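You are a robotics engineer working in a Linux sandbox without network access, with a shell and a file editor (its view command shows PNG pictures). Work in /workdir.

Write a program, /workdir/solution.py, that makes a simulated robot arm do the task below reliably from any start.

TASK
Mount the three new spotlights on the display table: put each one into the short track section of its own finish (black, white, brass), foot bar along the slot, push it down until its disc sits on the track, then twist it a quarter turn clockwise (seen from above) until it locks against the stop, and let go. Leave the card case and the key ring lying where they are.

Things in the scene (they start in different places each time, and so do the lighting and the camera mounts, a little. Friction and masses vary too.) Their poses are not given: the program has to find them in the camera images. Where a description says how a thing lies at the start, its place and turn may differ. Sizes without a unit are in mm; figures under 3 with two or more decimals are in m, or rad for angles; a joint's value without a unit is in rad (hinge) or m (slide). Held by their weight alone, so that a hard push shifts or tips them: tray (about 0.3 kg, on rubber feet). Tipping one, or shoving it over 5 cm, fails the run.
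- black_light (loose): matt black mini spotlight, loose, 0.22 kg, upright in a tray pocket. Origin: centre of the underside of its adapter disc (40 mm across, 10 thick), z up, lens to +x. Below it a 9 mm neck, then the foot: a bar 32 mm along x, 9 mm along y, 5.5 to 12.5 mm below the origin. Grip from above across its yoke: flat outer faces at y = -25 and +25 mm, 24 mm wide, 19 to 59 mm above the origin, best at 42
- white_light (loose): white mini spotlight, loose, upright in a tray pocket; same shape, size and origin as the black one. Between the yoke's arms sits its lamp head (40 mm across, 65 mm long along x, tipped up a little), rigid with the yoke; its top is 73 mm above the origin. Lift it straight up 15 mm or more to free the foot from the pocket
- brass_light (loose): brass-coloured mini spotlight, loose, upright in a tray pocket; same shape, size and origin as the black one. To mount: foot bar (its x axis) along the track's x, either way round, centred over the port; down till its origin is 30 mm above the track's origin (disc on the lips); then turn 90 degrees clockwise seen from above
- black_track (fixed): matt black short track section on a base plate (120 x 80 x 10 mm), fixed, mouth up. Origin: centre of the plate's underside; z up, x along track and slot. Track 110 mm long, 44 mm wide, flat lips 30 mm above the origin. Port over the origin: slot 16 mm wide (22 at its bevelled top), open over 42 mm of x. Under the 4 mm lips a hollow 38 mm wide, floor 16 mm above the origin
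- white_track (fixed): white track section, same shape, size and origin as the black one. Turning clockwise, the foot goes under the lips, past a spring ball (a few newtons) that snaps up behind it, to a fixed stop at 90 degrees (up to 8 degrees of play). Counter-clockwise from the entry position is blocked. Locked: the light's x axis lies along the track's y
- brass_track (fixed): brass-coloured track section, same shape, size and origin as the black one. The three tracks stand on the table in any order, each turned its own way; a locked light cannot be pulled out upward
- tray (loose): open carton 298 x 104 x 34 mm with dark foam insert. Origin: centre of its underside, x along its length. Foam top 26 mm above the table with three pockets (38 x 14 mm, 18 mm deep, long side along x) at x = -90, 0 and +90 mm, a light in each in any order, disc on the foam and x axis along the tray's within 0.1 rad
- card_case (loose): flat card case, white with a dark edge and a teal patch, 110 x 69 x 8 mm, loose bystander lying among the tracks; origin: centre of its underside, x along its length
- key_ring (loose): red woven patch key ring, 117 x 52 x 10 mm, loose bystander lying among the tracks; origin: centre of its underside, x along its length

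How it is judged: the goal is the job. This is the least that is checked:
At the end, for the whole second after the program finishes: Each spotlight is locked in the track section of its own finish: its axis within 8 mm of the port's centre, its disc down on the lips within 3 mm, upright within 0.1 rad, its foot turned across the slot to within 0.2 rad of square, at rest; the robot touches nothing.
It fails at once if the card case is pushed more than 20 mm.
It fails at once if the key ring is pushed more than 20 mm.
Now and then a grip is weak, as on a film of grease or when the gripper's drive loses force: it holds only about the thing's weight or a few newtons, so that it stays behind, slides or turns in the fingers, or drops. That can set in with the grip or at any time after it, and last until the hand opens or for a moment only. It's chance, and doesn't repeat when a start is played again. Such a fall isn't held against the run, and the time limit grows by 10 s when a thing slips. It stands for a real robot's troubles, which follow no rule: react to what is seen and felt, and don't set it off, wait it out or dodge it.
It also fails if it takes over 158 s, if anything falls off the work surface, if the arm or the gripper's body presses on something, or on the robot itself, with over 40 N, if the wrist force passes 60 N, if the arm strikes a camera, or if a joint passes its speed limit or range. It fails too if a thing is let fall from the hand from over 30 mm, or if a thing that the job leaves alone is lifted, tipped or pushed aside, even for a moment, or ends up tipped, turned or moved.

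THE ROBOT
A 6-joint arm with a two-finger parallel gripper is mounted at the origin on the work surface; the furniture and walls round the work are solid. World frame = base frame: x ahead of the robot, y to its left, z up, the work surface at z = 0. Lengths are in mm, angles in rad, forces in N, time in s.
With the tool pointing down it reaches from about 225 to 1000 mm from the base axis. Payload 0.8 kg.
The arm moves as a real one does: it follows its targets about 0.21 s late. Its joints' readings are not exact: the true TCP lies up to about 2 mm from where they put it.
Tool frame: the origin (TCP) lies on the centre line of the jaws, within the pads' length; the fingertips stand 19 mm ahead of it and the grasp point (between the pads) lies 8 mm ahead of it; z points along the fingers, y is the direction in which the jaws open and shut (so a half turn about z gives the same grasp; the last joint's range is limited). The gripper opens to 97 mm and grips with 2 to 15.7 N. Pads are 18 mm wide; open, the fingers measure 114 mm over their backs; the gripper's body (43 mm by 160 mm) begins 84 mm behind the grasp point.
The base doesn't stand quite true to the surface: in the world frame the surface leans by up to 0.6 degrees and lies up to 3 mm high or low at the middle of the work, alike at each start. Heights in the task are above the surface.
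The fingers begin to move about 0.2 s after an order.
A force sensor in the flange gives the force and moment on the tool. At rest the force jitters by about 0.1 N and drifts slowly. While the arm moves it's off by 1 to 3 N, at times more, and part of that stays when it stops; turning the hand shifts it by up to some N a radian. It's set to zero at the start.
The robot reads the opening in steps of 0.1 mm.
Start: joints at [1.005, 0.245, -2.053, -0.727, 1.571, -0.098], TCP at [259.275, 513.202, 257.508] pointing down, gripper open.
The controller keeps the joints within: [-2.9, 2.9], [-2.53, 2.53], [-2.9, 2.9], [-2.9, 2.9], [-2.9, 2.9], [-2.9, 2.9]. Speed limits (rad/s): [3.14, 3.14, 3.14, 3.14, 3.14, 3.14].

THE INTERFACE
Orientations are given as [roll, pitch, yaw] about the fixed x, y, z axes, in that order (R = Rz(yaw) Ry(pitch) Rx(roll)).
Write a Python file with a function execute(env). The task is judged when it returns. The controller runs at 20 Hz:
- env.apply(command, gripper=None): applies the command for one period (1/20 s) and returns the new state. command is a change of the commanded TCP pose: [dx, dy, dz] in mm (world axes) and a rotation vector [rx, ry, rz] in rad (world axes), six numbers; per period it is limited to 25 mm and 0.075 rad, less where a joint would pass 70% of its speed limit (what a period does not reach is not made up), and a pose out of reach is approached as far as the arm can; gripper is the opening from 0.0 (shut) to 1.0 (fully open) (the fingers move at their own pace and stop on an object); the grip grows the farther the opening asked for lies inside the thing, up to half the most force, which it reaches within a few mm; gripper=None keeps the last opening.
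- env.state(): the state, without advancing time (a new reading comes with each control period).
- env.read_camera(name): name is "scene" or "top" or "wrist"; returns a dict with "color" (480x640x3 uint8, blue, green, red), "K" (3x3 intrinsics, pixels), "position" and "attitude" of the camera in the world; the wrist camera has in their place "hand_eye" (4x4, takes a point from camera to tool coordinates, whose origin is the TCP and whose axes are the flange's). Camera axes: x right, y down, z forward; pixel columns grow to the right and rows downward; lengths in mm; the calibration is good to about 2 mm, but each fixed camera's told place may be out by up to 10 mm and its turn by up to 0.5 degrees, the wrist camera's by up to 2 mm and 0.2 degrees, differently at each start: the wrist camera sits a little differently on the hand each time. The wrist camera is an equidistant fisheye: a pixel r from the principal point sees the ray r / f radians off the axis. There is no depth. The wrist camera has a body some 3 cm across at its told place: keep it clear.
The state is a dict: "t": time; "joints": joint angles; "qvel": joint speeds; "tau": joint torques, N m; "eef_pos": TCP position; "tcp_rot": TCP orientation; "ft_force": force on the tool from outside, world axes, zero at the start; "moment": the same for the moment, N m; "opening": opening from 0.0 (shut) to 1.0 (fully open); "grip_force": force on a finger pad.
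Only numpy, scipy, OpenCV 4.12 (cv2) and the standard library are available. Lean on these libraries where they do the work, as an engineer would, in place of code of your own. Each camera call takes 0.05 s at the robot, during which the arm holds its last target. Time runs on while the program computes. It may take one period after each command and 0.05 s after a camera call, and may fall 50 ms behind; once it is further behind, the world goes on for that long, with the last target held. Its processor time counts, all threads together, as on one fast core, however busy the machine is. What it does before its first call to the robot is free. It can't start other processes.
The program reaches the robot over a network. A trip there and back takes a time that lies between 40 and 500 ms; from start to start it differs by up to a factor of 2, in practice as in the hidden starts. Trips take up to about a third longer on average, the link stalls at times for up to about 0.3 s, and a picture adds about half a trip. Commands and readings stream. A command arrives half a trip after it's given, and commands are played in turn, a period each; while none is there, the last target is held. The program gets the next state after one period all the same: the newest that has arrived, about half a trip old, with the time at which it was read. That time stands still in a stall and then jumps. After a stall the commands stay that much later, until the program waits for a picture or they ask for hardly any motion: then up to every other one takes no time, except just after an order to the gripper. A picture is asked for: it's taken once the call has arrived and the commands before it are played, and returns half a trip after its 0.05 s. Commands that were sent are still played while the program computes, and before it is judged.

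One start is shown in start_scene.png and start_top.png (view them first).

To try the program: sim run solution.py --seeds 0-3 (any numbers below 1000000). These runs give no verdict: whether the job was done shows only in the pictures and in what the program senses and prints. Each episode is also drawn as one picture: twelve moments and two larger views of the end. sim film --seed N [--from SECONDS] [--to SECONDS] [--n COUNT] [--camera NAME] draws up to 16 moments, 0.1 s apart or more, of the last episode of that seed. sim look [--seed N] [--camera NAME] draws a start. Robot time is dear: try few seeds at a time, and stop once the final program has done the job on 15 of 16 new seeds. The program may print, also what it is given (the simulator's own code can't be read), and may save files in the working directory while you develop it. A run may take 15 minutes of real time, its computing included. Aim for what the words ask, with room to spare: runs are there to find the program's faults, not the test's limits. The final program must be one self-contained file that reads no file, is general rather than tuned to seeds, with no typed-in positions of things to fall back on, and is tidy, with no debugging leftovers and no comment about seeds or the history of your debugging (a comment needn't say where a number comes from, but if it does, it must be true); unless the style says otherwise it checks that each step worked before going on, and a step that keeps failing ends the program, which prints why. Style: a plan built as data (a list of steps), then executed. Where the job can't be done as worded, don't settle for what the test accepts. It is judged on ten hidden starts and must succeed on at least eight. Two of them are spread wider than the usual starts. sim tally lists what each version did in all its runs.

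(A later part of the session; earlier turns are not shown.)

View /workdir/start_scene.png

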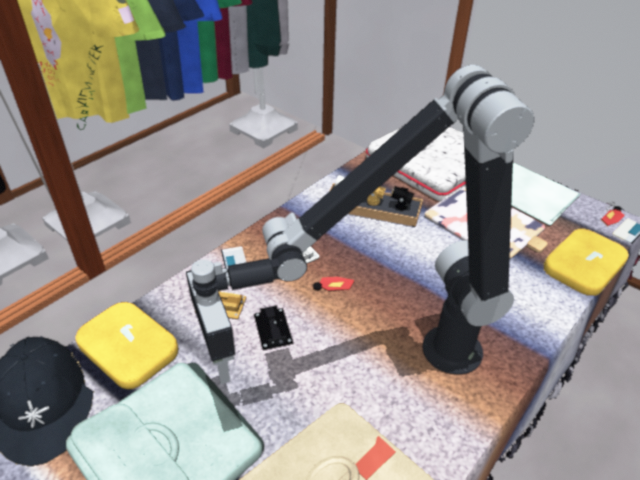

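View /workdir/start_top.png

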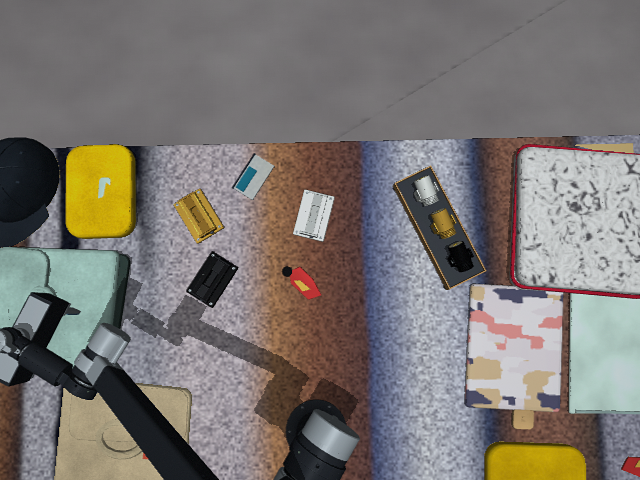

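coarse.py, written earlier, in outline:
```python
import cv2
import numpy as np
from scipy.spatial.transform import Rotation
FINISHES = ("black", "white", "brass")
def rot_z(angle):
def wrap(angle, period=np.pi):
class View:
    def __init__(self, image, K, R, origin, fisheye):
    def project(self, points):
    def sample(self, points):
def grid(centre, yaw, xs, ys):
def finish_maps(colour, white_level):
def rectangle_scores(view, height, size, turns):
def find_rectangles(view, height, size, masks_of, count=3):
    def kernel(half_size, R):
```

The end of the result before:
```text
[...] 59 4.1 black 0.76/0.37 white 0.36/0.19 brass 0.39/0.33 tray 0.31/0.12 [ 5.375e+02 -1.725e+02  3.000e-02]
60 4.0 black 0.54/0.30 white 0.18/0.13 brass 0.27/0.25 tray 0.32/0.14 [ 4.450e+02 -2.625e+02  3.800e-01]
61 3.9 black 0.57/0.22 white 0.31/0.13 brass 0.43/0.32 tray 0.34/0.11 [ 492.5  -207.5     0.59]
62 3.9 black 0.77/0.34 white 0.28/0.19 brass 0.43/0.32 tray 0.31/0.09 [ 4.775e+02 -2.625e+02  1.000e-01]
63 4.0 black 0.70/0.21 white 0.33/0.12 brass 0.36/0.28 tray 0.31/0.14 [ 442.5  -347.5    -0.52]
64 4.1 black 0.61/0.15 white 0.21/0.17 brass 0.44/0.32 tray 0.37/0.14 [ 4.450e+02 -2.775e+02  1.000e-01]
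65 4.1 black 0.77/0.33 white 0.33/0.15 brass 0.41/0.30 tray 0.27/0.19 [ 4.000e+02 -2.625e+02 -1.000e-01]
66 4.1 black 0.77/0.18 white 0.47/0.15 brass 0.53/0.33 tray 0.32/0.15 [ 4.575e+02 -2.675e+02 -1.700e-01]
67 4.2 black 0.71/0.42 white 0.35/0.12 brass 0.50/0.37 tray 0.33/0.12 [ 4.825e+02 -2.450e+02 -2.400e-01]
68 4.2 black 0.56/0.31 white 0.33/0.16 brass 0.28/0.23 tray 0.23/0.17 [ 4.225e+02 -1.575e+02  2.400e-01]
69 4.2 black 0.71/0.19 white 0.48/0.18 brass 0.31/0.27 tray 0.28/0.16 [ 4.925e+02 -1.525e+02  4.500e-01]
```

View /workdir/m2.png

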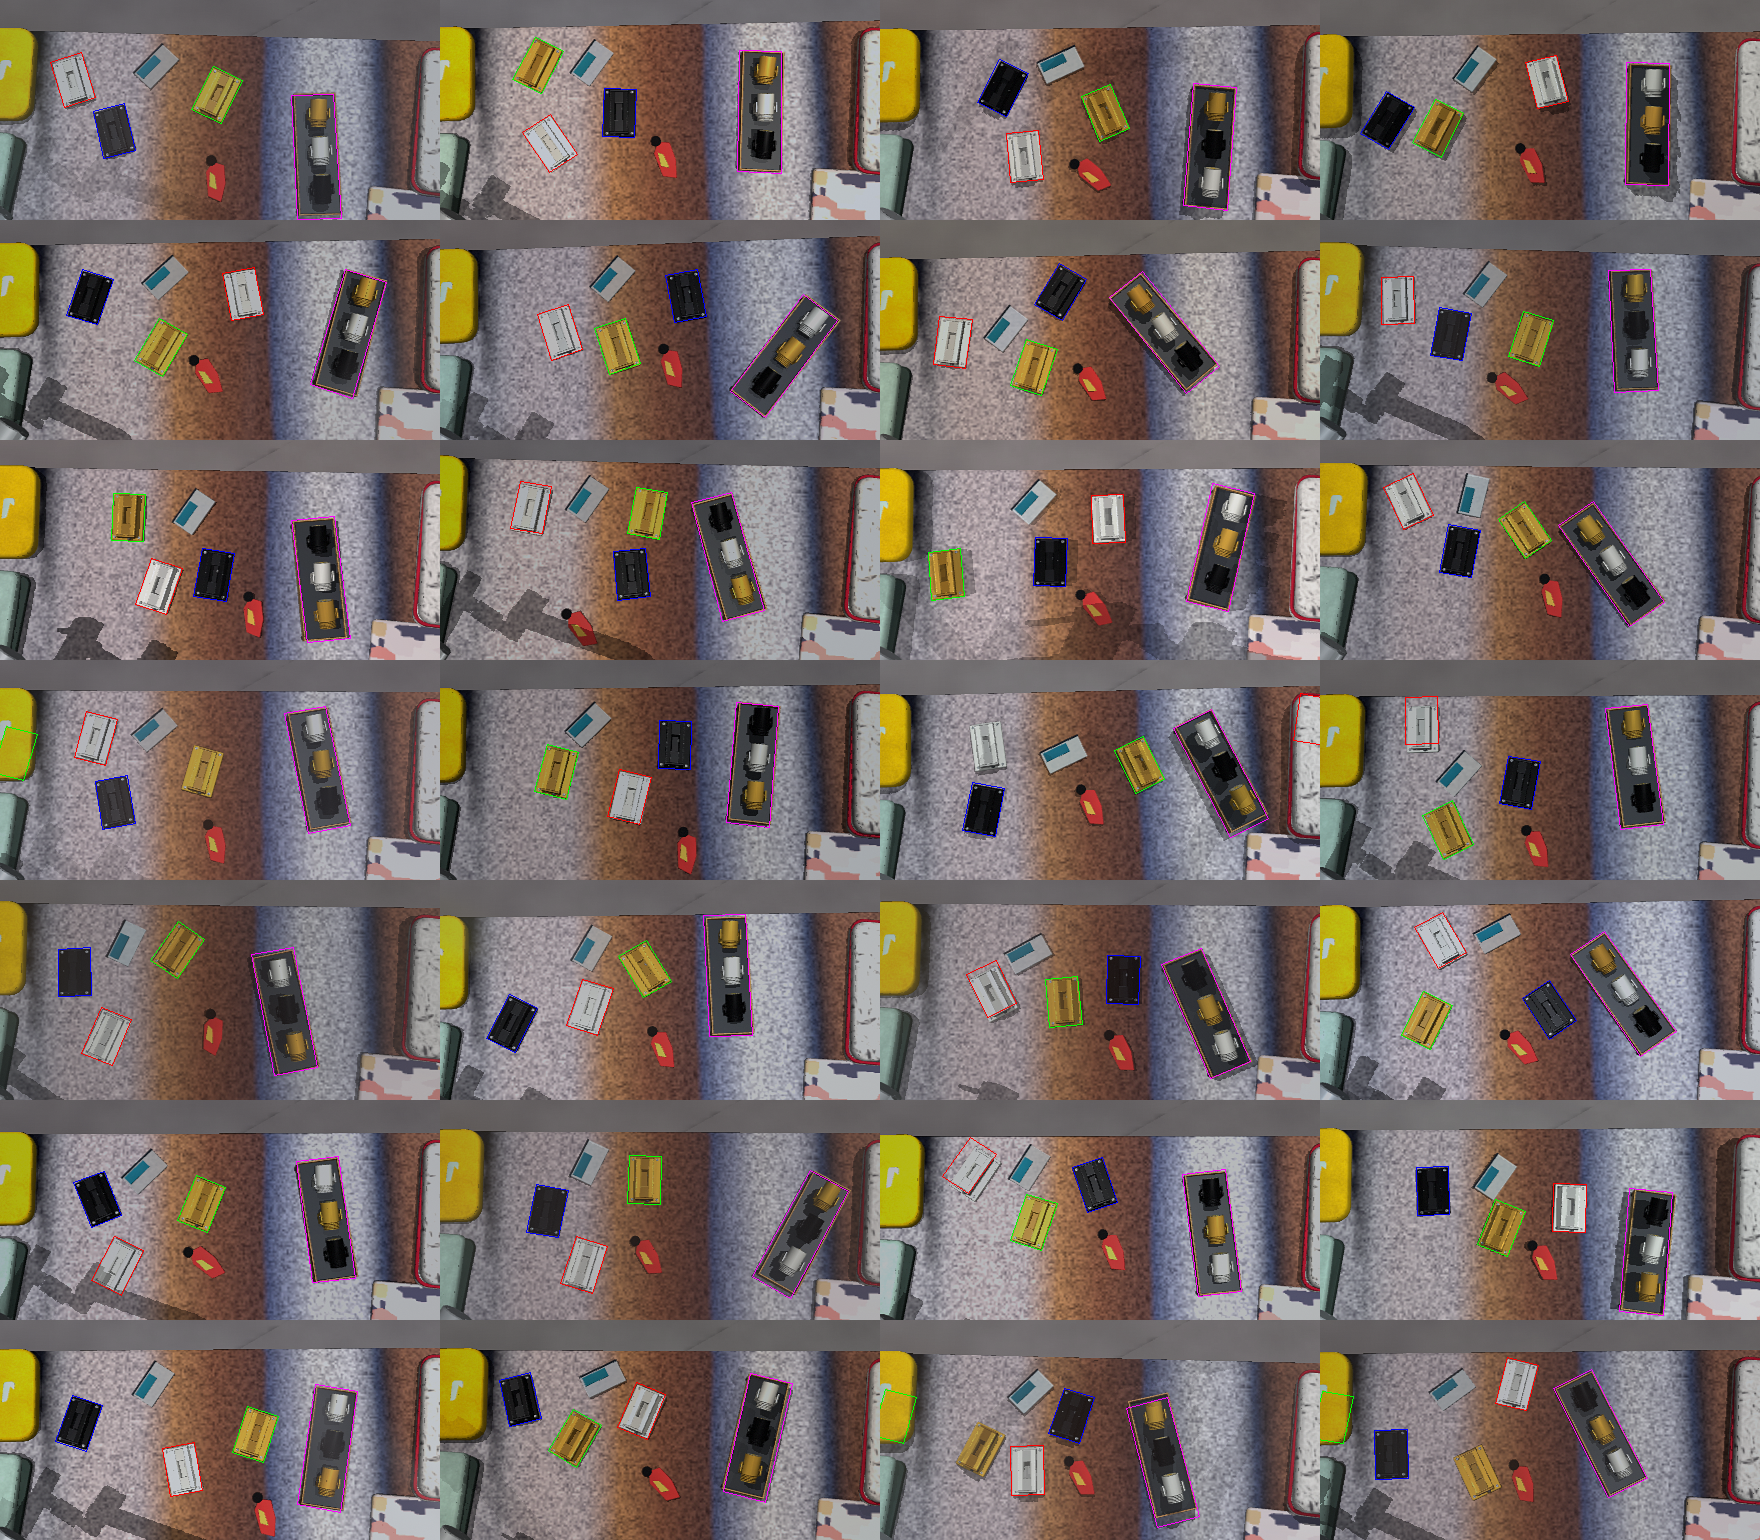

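```bash
cd /workdir; cat > arm.py <<'E'

def down(yaw):
    return Rotation.from_euler("xyz", [np.pi, 0, yaw])

class Arm:
    def __init__(self, env):
        self.env = env
        self.s = env.state()
        self.pos = self.s["eef_pos"].copy()
        self.rot = Rotation.from_euler("xyz", self.s["tcp_rot"])
    def step(self, pos=None, rot=None, grip=None):
        pos = self.pos if pos is None else np.array(pos, float)
        rot = self.rot if rot is None else rot
        self.s = self.env.apply(np.r_[pos - self.pos, (rot * self.rot.inv()).as_rotvec()], grip)
        self.pos, self.rot = pos, rot
    def move(self, pos, rot, speed=250., turn=1.0):
        p0, r0 = self.pos, self.rot
        dp, dr = np.array(pos) - p0, (rot * r0.inv()).as_rotvec()
        T = max(1.57 * np.linalg.norm(dp) / speed, 1.57 * np.linalg.norm(dr) / turn, (np.linalg.norm(dp)*5/800)**.5,0.1)
        n = int(np.ceil(T * 20))
        for i in range(1, n + 1):
            u = (1 - np.cos(np.pi * i / n)) / 2
            self.step(p0 + u * dp, Rotation.from_rotvec(u * dr) * r0)
    def settle(self):
        calm = 0
        for i in range(60):
            self.step()
            calm = calm + 1 if np.abs(self.s["qvel"]).max() < 0.005 and np.linalg.norm(self.s['eef_pos']-self.pos)<3 else 0
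            if calm >= 2 and i>4: break
        return i
    def look(self):
        n=self.settle()
        c = self.env.read_camera("wrist")
        self.step()
        print(n, round(self.s['t'],2), (self.s['eef_pos']-self.pos).round(2), (Rotation.from_euler('xyz',self.s['tcp_rot'])*self.rot.inv()).as_rotvec().round(4), self.s['ft_force'].round(1), self.s['moment'].round(3), self.s['joints'].round(3))
        return dict(c, state=self.s)
E
cat coarse.py arm.py > p1.py; cat >> p1.py <<'E'
import pickle
def execute(env):
    c=env.read_camera('top')
    v=View(c['color'],c['K'],Rotation.from_euler('xyz',c['attitude']).as_matrix(),c['position'],False)
    f,l=find_rectangles(v,10,(120,80),finish_maps)
    f2,l=find_rectangles(v,34,(298,104),lambda c,l:{'tray':np.clip((0.7-(c/l).max(-1))/0.15,0,1)*np.clip((0.2-np.ptp(c/l,axis=-1))/0.1,0,1)})
    arm=Arm(env); out={'top':c,'f':f,'tray':f2['tray'][0],'views':[]}
    tr={k:[q for q in f[k] if abs(q[1])<450][0] for k in f}
    for k in sorted(tr,key=lambda k:-tr[k][1]):
        x,y,a,_=tr[k]
        for da in (0.8,-0.8):
            arm.move(np.array([x,y,140])-rot_z(a+da)@[25,0,0],down(a+da))
            out['views'].append((k,tr[k],arm.look()))
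    x,y,a,_=f2['tray'][0]
    arm.move(arm.pos+[0,0,30],arm.rot)
    for i in (-1,0,1):
        p=np.array([x,y,0])+rot_z(a)@[90*i,0,0]
        for da,back,z in ((-1.2,30,150),(0,20,135)):
            arm.move(p+[0,0,z]-rot_z(a+da)@[back,0,0],down(a+da))
            out['views'].append((i,(p[0],p[1],a),arm.look()))
    arm.move(np.array([x,y,135])+rot_z(a+1.57)@[-200,0,0],down(a+1.57))
    out['views'].append((0,(x,y,a),arm.look()))
    pickle.dump(out,open('d/p1_%d.pkl'%int(c['color'].sum()),'wb'))
E
sim run p1.py --seeds 25,32; ls d
```

```text
seed 25: ran (46.53 s, 4.71 s of it while the program computed)
  peaks (forces smoothed over 0.04 s; joint_speed as a share of its limit): {'wrist_N': 0.61, 'joint_speed': 0.42}
  printed:
    15 7.91 [0.21 0.39 0.76] [ 0.0014 -0.0015  0.    ] [-1.1  0.5  0.6] [-0.034 -0.029 -0.003] [ 0.481  0.431 -2.209 -1.071  1.571 -0.354]
    12 11.36 [0.23 0.47 0.79] [-0.0015 -0.0014  0.0001] [-0.4  1.4  0.9] [-0.037 -0.018 -0.026] [ 0.539  0.455 -2.159 -1.043  1.569  1.304]
    15 14.61 [0.3  0.38 0.78] [ 0.001  -0.0018 -0.0001] [-1.1  1.1  0.2] [-0.038 -0.045 -0.019] [ 0.112  0.248 -2.575 -1.254  1.572 -0.513]
    13 18.11 [0.21 0.44 0.77] [-0.0017 -0.001   0.0001] [-0.2  0.8  1.1] [-0.027  0.013 -0.023] [ 0.198  0.267 -2.537 -1.234  1.569  1.172]
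    13 21.49 [0.24 0.38 0.78] [ 0.0008 -0.0018 -0.0001] [-0.4  0.7  0.7] [-0.031 -0.023 -0.01 ] [-0.366  0.386 -2.3   -1.117  1.572 -0.921]
    12 24.93 [0.16 0.5  0.57] [-0.0016 -0.0003  0.0001] [0.3 1.  0.1] [-0.021  0.014 -0.012] [-0.295  0.388 -2.297 -1.115  1.569  0.749]
    13 27.27 [0.41 0.38 1.35] [-0.0029 -0.0011  0.0002] [0.5 1.4 0.7] [-0.019  0.029 -0.027] [-0.565  0.301 -2.406 -1.138  1.569  0.809]
    13 30.13 [0.26 0.4  0.79] [-0.0006 -0.002  -0.    ] [-0.7  0.5  1.1] [-0.031 -0.009 -0.008] [-0.629  0.344 -2.417 -1.192  1.571 -0.455]
    13 32.98 [0.23 0.49 0.74] [-0.0019 -0.0002  0.0001] [0.3 0.6 1. ] [-0.039  0.019 -0.008] [-0.503  0.414 -2.193 -1.038  1.569  0.871]
    13 35.83 [0.28 0.31 0.82] [-0.0007 -0.002  -0.0002] [0.1 1.1 0.8] [-0.033  0.014 -0.01 ] [-0.557  0.445 -2.206 -1.082  1.571 -0.383]
    16 38.85 [0.25 0.46 0.76] [-0.002  -0.0002  0.    ] [-0.5  0.3  0.5] [-0.005 -0.009 -0.012] [-0.458  0.529 -1.966 -0.925  1.569  0.917]
    13 41.7 [0.27 0.3  0.83] [-0.0007 -0.002  -0.0002] [-0.2  1.1  0.7] [-0.03   0.002  0.004] [-0.504  0.552 -1.981 -0.964  1.571 -0.33 ]
    13 45.14 [0.28 0.49 0.74] [ 0.0021 -0.0007  0.    ] [-0.4  0.2  0.4] [ 0.005 -0.012 -0.007] [-0.83   0.571 -1.94  -0.939  1.573 -2.226]
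seed 32: ran (49.58 s, 4.74 s of it while the program computed)
  peaks (forces smoothed over 0.04 s; joint_speed as a share of its limit): {'wrist_N': 0.68, 'joint_speed': 0.41}
  printed:
    14 8.52 [0.22 0.47 0.81] [ 0.0015 -0.0015  0.0001] [-1.1 -0.2  0.2] [ 0.006 -0.028  0.006] [ 0.325  0.447 -2.177 -1.055  1.572 -0.58 ]
    13 12.07 [0.24 0.47 0.79] [-0.0014 -0.0015  0.0001] [-1.6  2.4 -0.1] [-0.003 -0.011 -0.011] [ 0.387  0.462 -2.145 -1.037  1.569  1.082]
    13 16.07 [0.3  0.36 0.78] [ 0.0018 -0.001  -0.0001] [ 0.2 -0.2 -0.7] [-0.018  0.016  0.003] [ 0.182  0.262 -2.548 -1.24   1.572 -1.002]
    13 19.64 [-0.03  0.37  0.68] [-0.001  -0.0016  0.0001] [-1.9  1.9 -0.3] [-0.017 -0.017 -0.005] [ 0.271  0.261 -2.55  -1.242  1.569  0.687]
    20 22.31 [0.23 0.37 0.77] [ 0.0005 -0.002  -0.0001] [-1.9  0.8  0.1] [-0.015  0.008  0.007] [-0.092  0.382 -2.31  -1.122  1.571 -0.439]
    13 25.89 [0.25 0.47 0.77] [-0.0019 -0.0004  0.0001] [-0.6  4.1 -0.2] [-0.02   0.008 -0.019] [-0.027  0.403 -2.266 -1.098  1.569  1.226]
    16 29.27 [0.25 0.39 0.78] [-0.0021 -0.0007  0.    ] [-0.4  3.9 -0.2] [ 0.009 -0.013 -0.01 ] [-0.528  0.222 -2.55  -1.203  1.569  0.567]
    14 32.25 [-0.39  0.85  0.41] [ 0.0008 -0.001   0.    ] [-1.2  1.   0.6] [-0.007 -0.004  0.009] [-0.597  0.281 -2.549 -1.26   1.572 -0.702]
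    14 35.22 [0.28 0.44 0.79] [-0.0019 -0.0008  0.0001] [-1.3  3.3  0.2] [-0.009  0.005 -0.043] [-0.417  0.328 -2.359 -1.117  1.569  0.678]
    14 38.18 [0.86 0.02 1.16] [-0.0006 -0.0031 -0.0001] [-1.   1.2  0.2] [-0.001 -0.006  0.016] [-0.477  0.371 -2.359 -1.162  1.572 -0.582]
    17 41.38 [0.26 0.46 0.77] [-0.0019 -0.0008  0.0001] [-1.   3.8 -0.5] [ 0.001  0.005 -0.006] [-0.338  0.435 -2.153 -1.018  1.569  0.757]
    17 44.49 [0.29 0.32 0.84] [-0.0001 -0.0022 -0.0001] [-1.3  1.6  0.3] [-0.002  0.     0.029] [-0.39   0.468 -2.157 -1.056  1.572 -0.495]
    16 48.16 [0.3  0.51 0.75] [ 0.0024 -0.0003  0.    ] [ 0.9  0.  -0. ] [ 0.002 -0.003 -0.038] [-0.729  0.529 -2.027 -0.984  1.573 -2.403]
seed 25 drawn, picture: /workdir/pics/film_4_25.png
seed 32 drawn, picture: /workdir/pics/film_4_32.png
2 run
p0_101996587.pkl
p0_107010969.pkl
p1_107864190.pkl
p1_90600534.pkl
```

```bash
cd /workdir; python3 -c "
import cv2,numpy as np,pickle
for n,f in (('m','p1_107864190'),('m2','p1_90600534')):
  d=pickle.load(open(f'd/{f}.pkl','rb'))
  im=[v[2]['color'] for v in d['views']]; im=im[:10]+im[11:]
  cv2.imwrite(n+'.png',np.vstack([np.hstack(im[i:i+3]) for i in range(0,12,3)]))"
```

View /workdir/m.png

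View /workdir/m2.png

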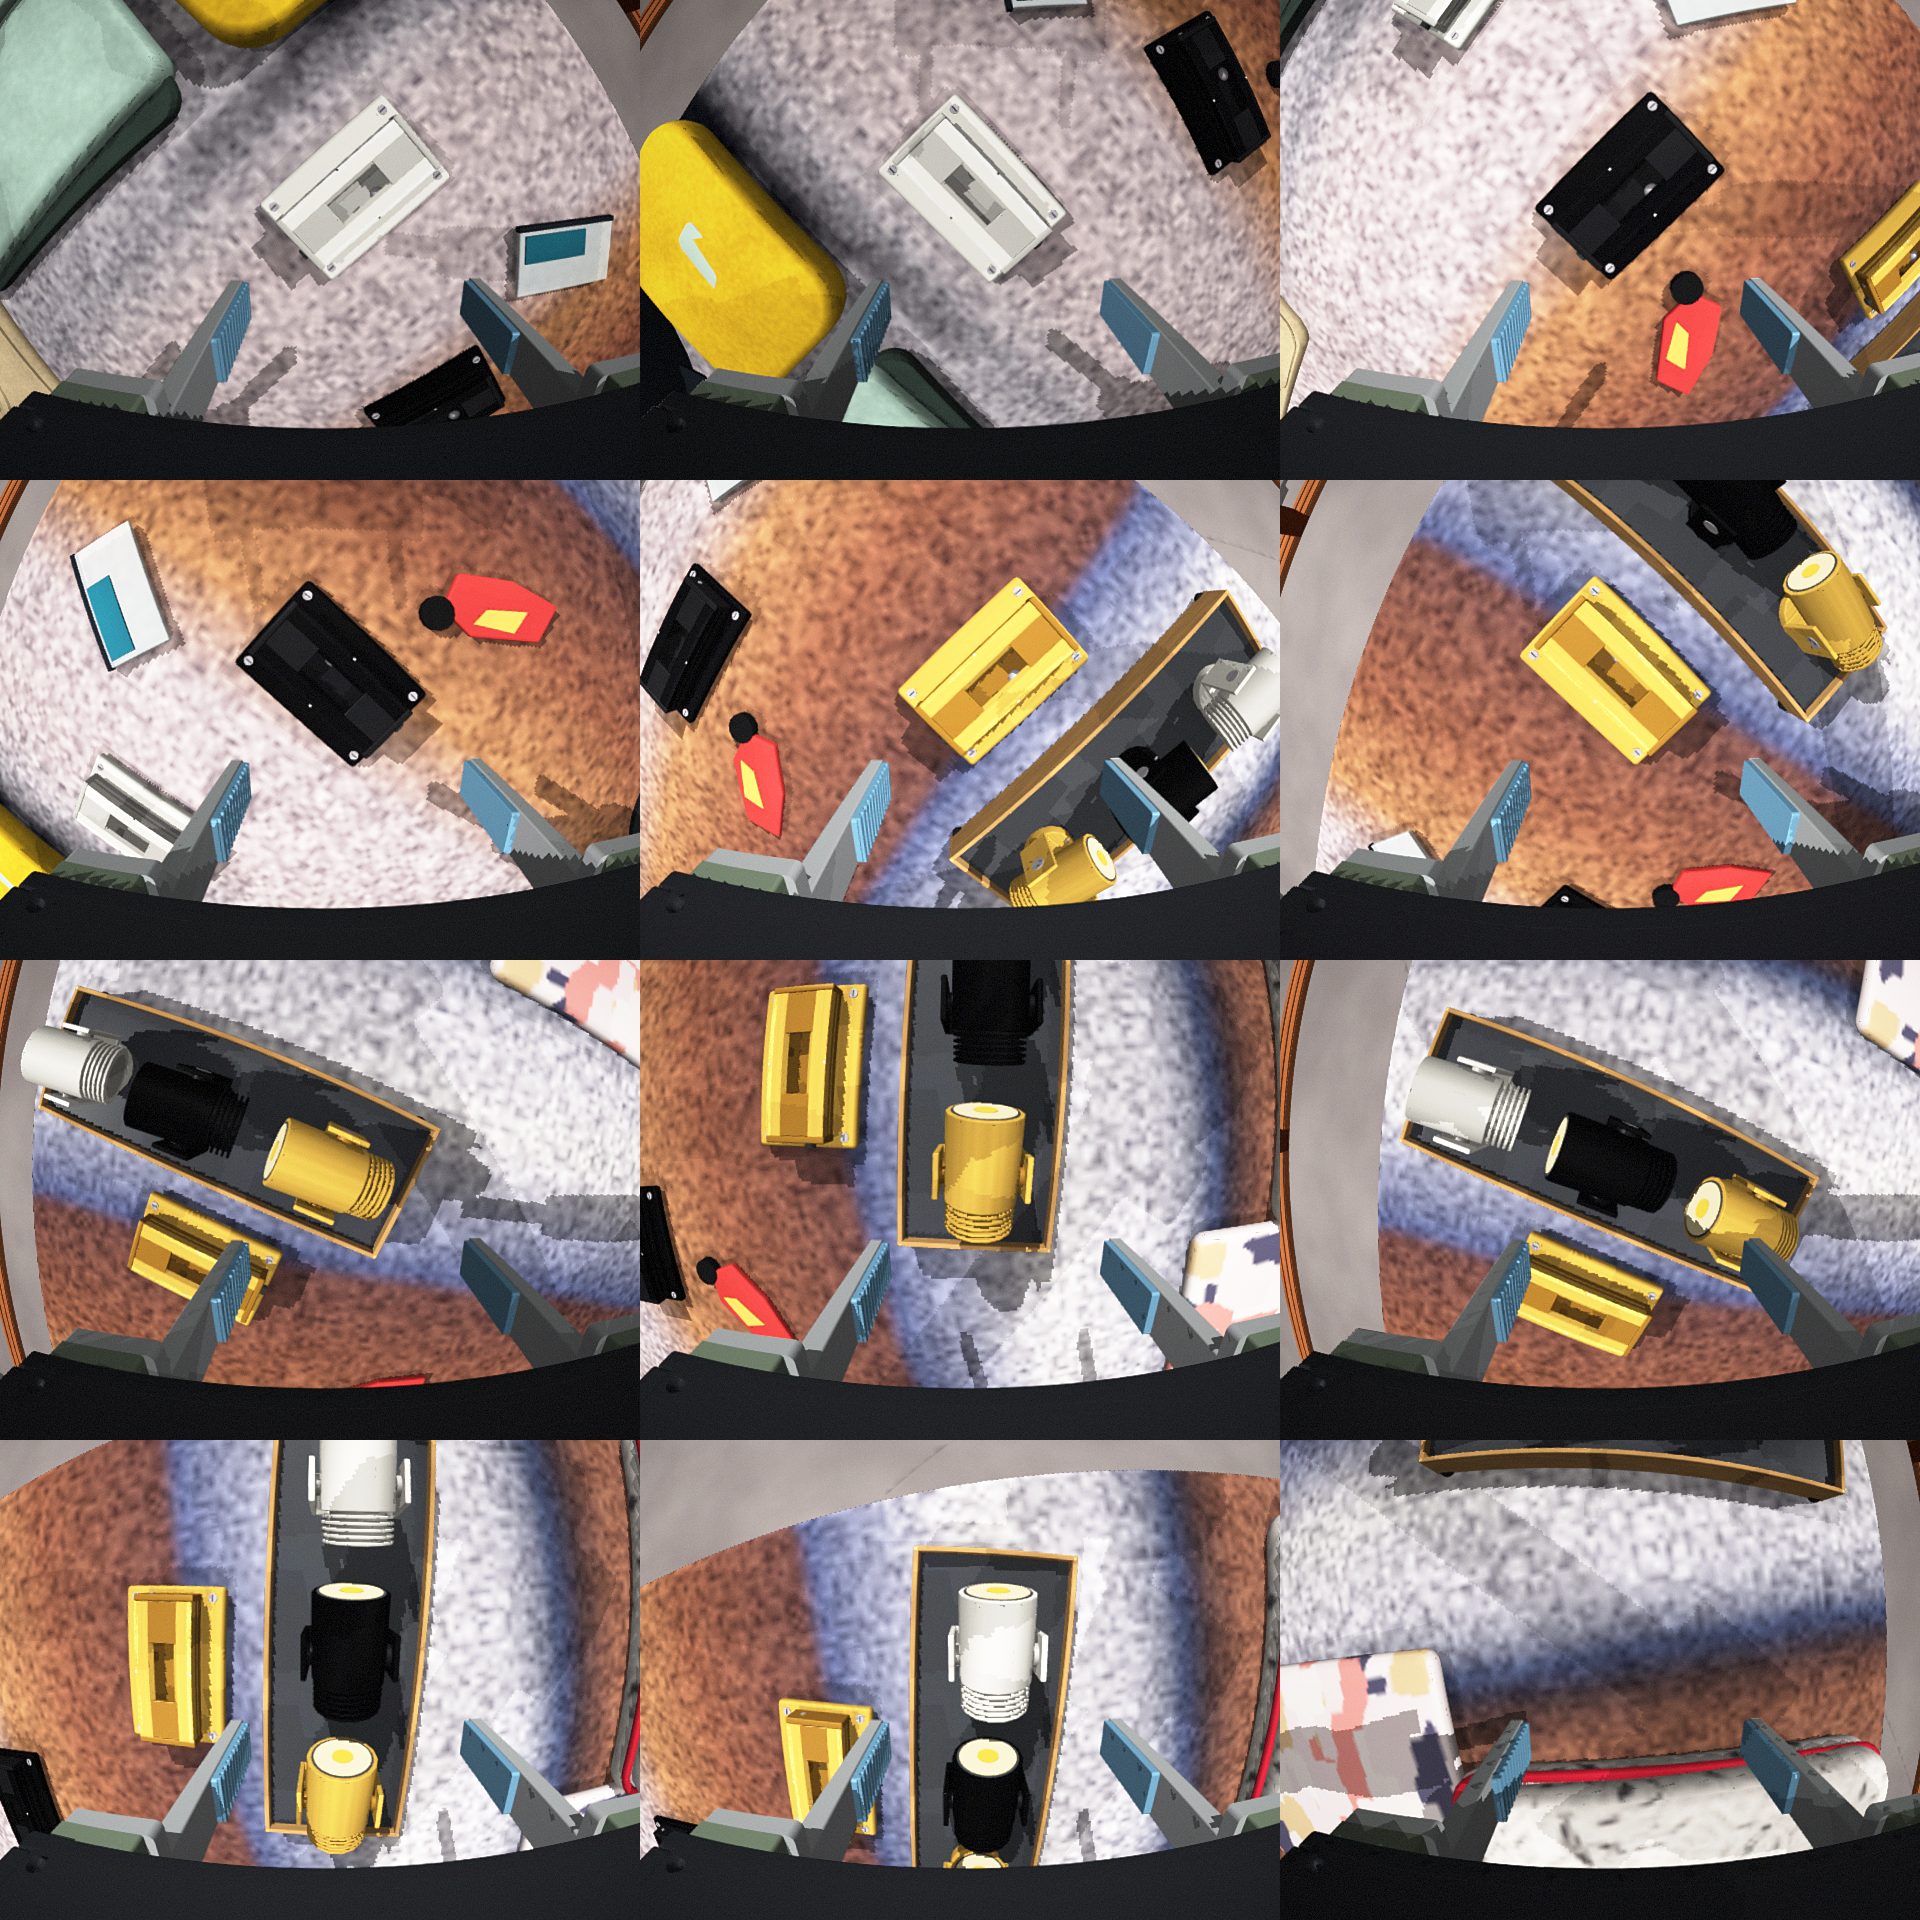

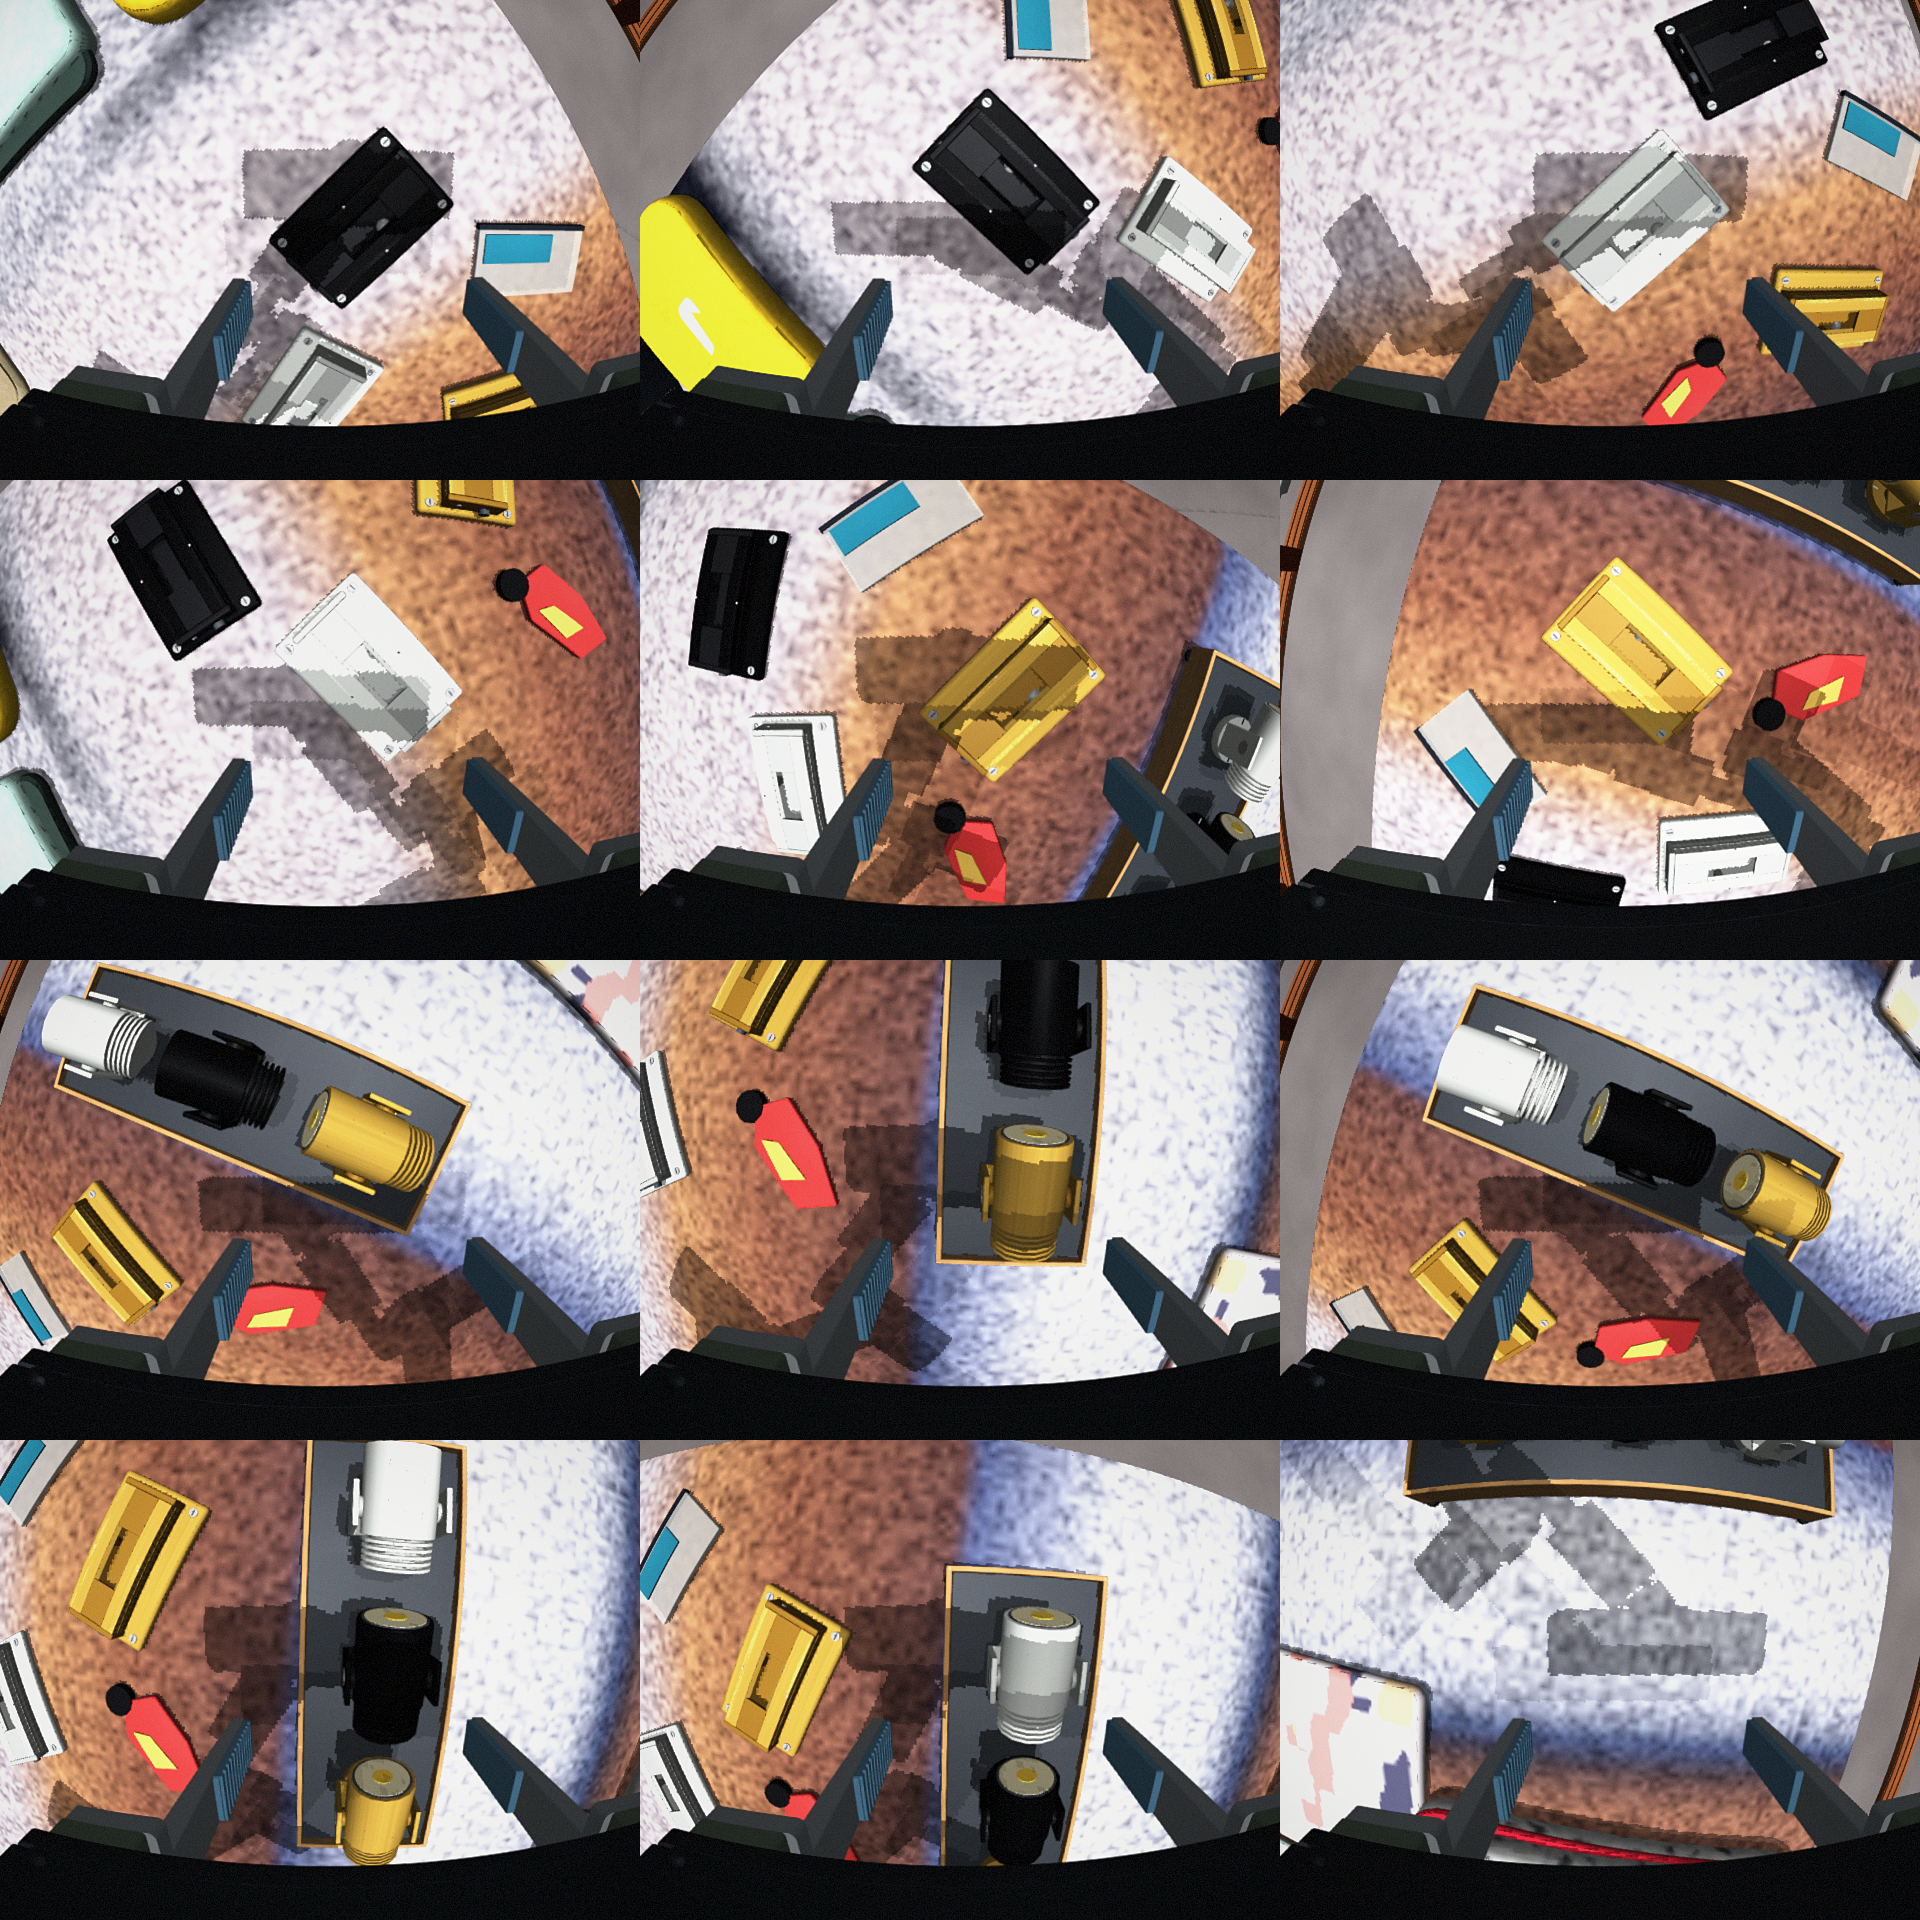

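```bash
cd /workdir; cat > ld.py <<'E'
from coarse import *
import pickle
def wv(c):
    s=c['state']; R=Rotation.from_euler('xyz',s['tcp_rot']).as_matrix(); H=np.array(c['hand_eye'])
    return View(c['color'],c['K'],R@H[:3,:3],s['eef_pos']+R@H[:3,3],True)
D=[pickle.load(open(f'd/{f}.pkl','rb')) for f in ('p1_107864190','p1_90600534')]
E
python3 -c "
from ld import *
ims=[]
for d,i in ((0,0),(0,4),(1,1),(0,7),(0,11),(0,6),(0,5),(0,4),(0,9)):
    im=D[d]['views'][i][2]['color']
    cx,cy={3:(345,210),4:(355,210),5:(330,210),6:(520,130),7:(520,250),8:(350,280)}.get(len(ims),(352,190))
    ims.append(cv2.resize(im[cy-110:cy+110,cx-110:cx+110],None,fx=3,fy=3,interpolation=cv2.INTER_CUBIC))
cv2.imwrite('m.png',np.vstack([np.hstack(ims[i:i+3]) for i in range(0,9,3)]))
for d in D: print(np.round(d['views'][0][2]['hand_eye'],4))
"
```

View /workdir/m.png

```text
[[-3.000000e-04 -9.683000e-01 -2.499000e-01  6.888790e+01]
 [ 1.000000e+00 -4.000000e-04  5.000000e-04 -1.418860e+01]
 [-6.000000e-04 -2.499000e-01  9.683000e-01 -1.335746e+02]
 [ 0.000000e+00  0.000000e+00  0.000000e+00  1.000000e+00]]
[[-3.000000e-04 -9.683000e-01 -2.499000e-01  6.889400e+01]
 [ 1.000000e+00 -4.000000e-04  5.000000e-04 -1.419360e+01]
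 [-6.000000e-04 -2.499000e-01  9.683000e-01 -1.335754e+02]
 [ 0.000000e+00  0.000000e+00  0.000000e+00  1.000000e+00]]
```

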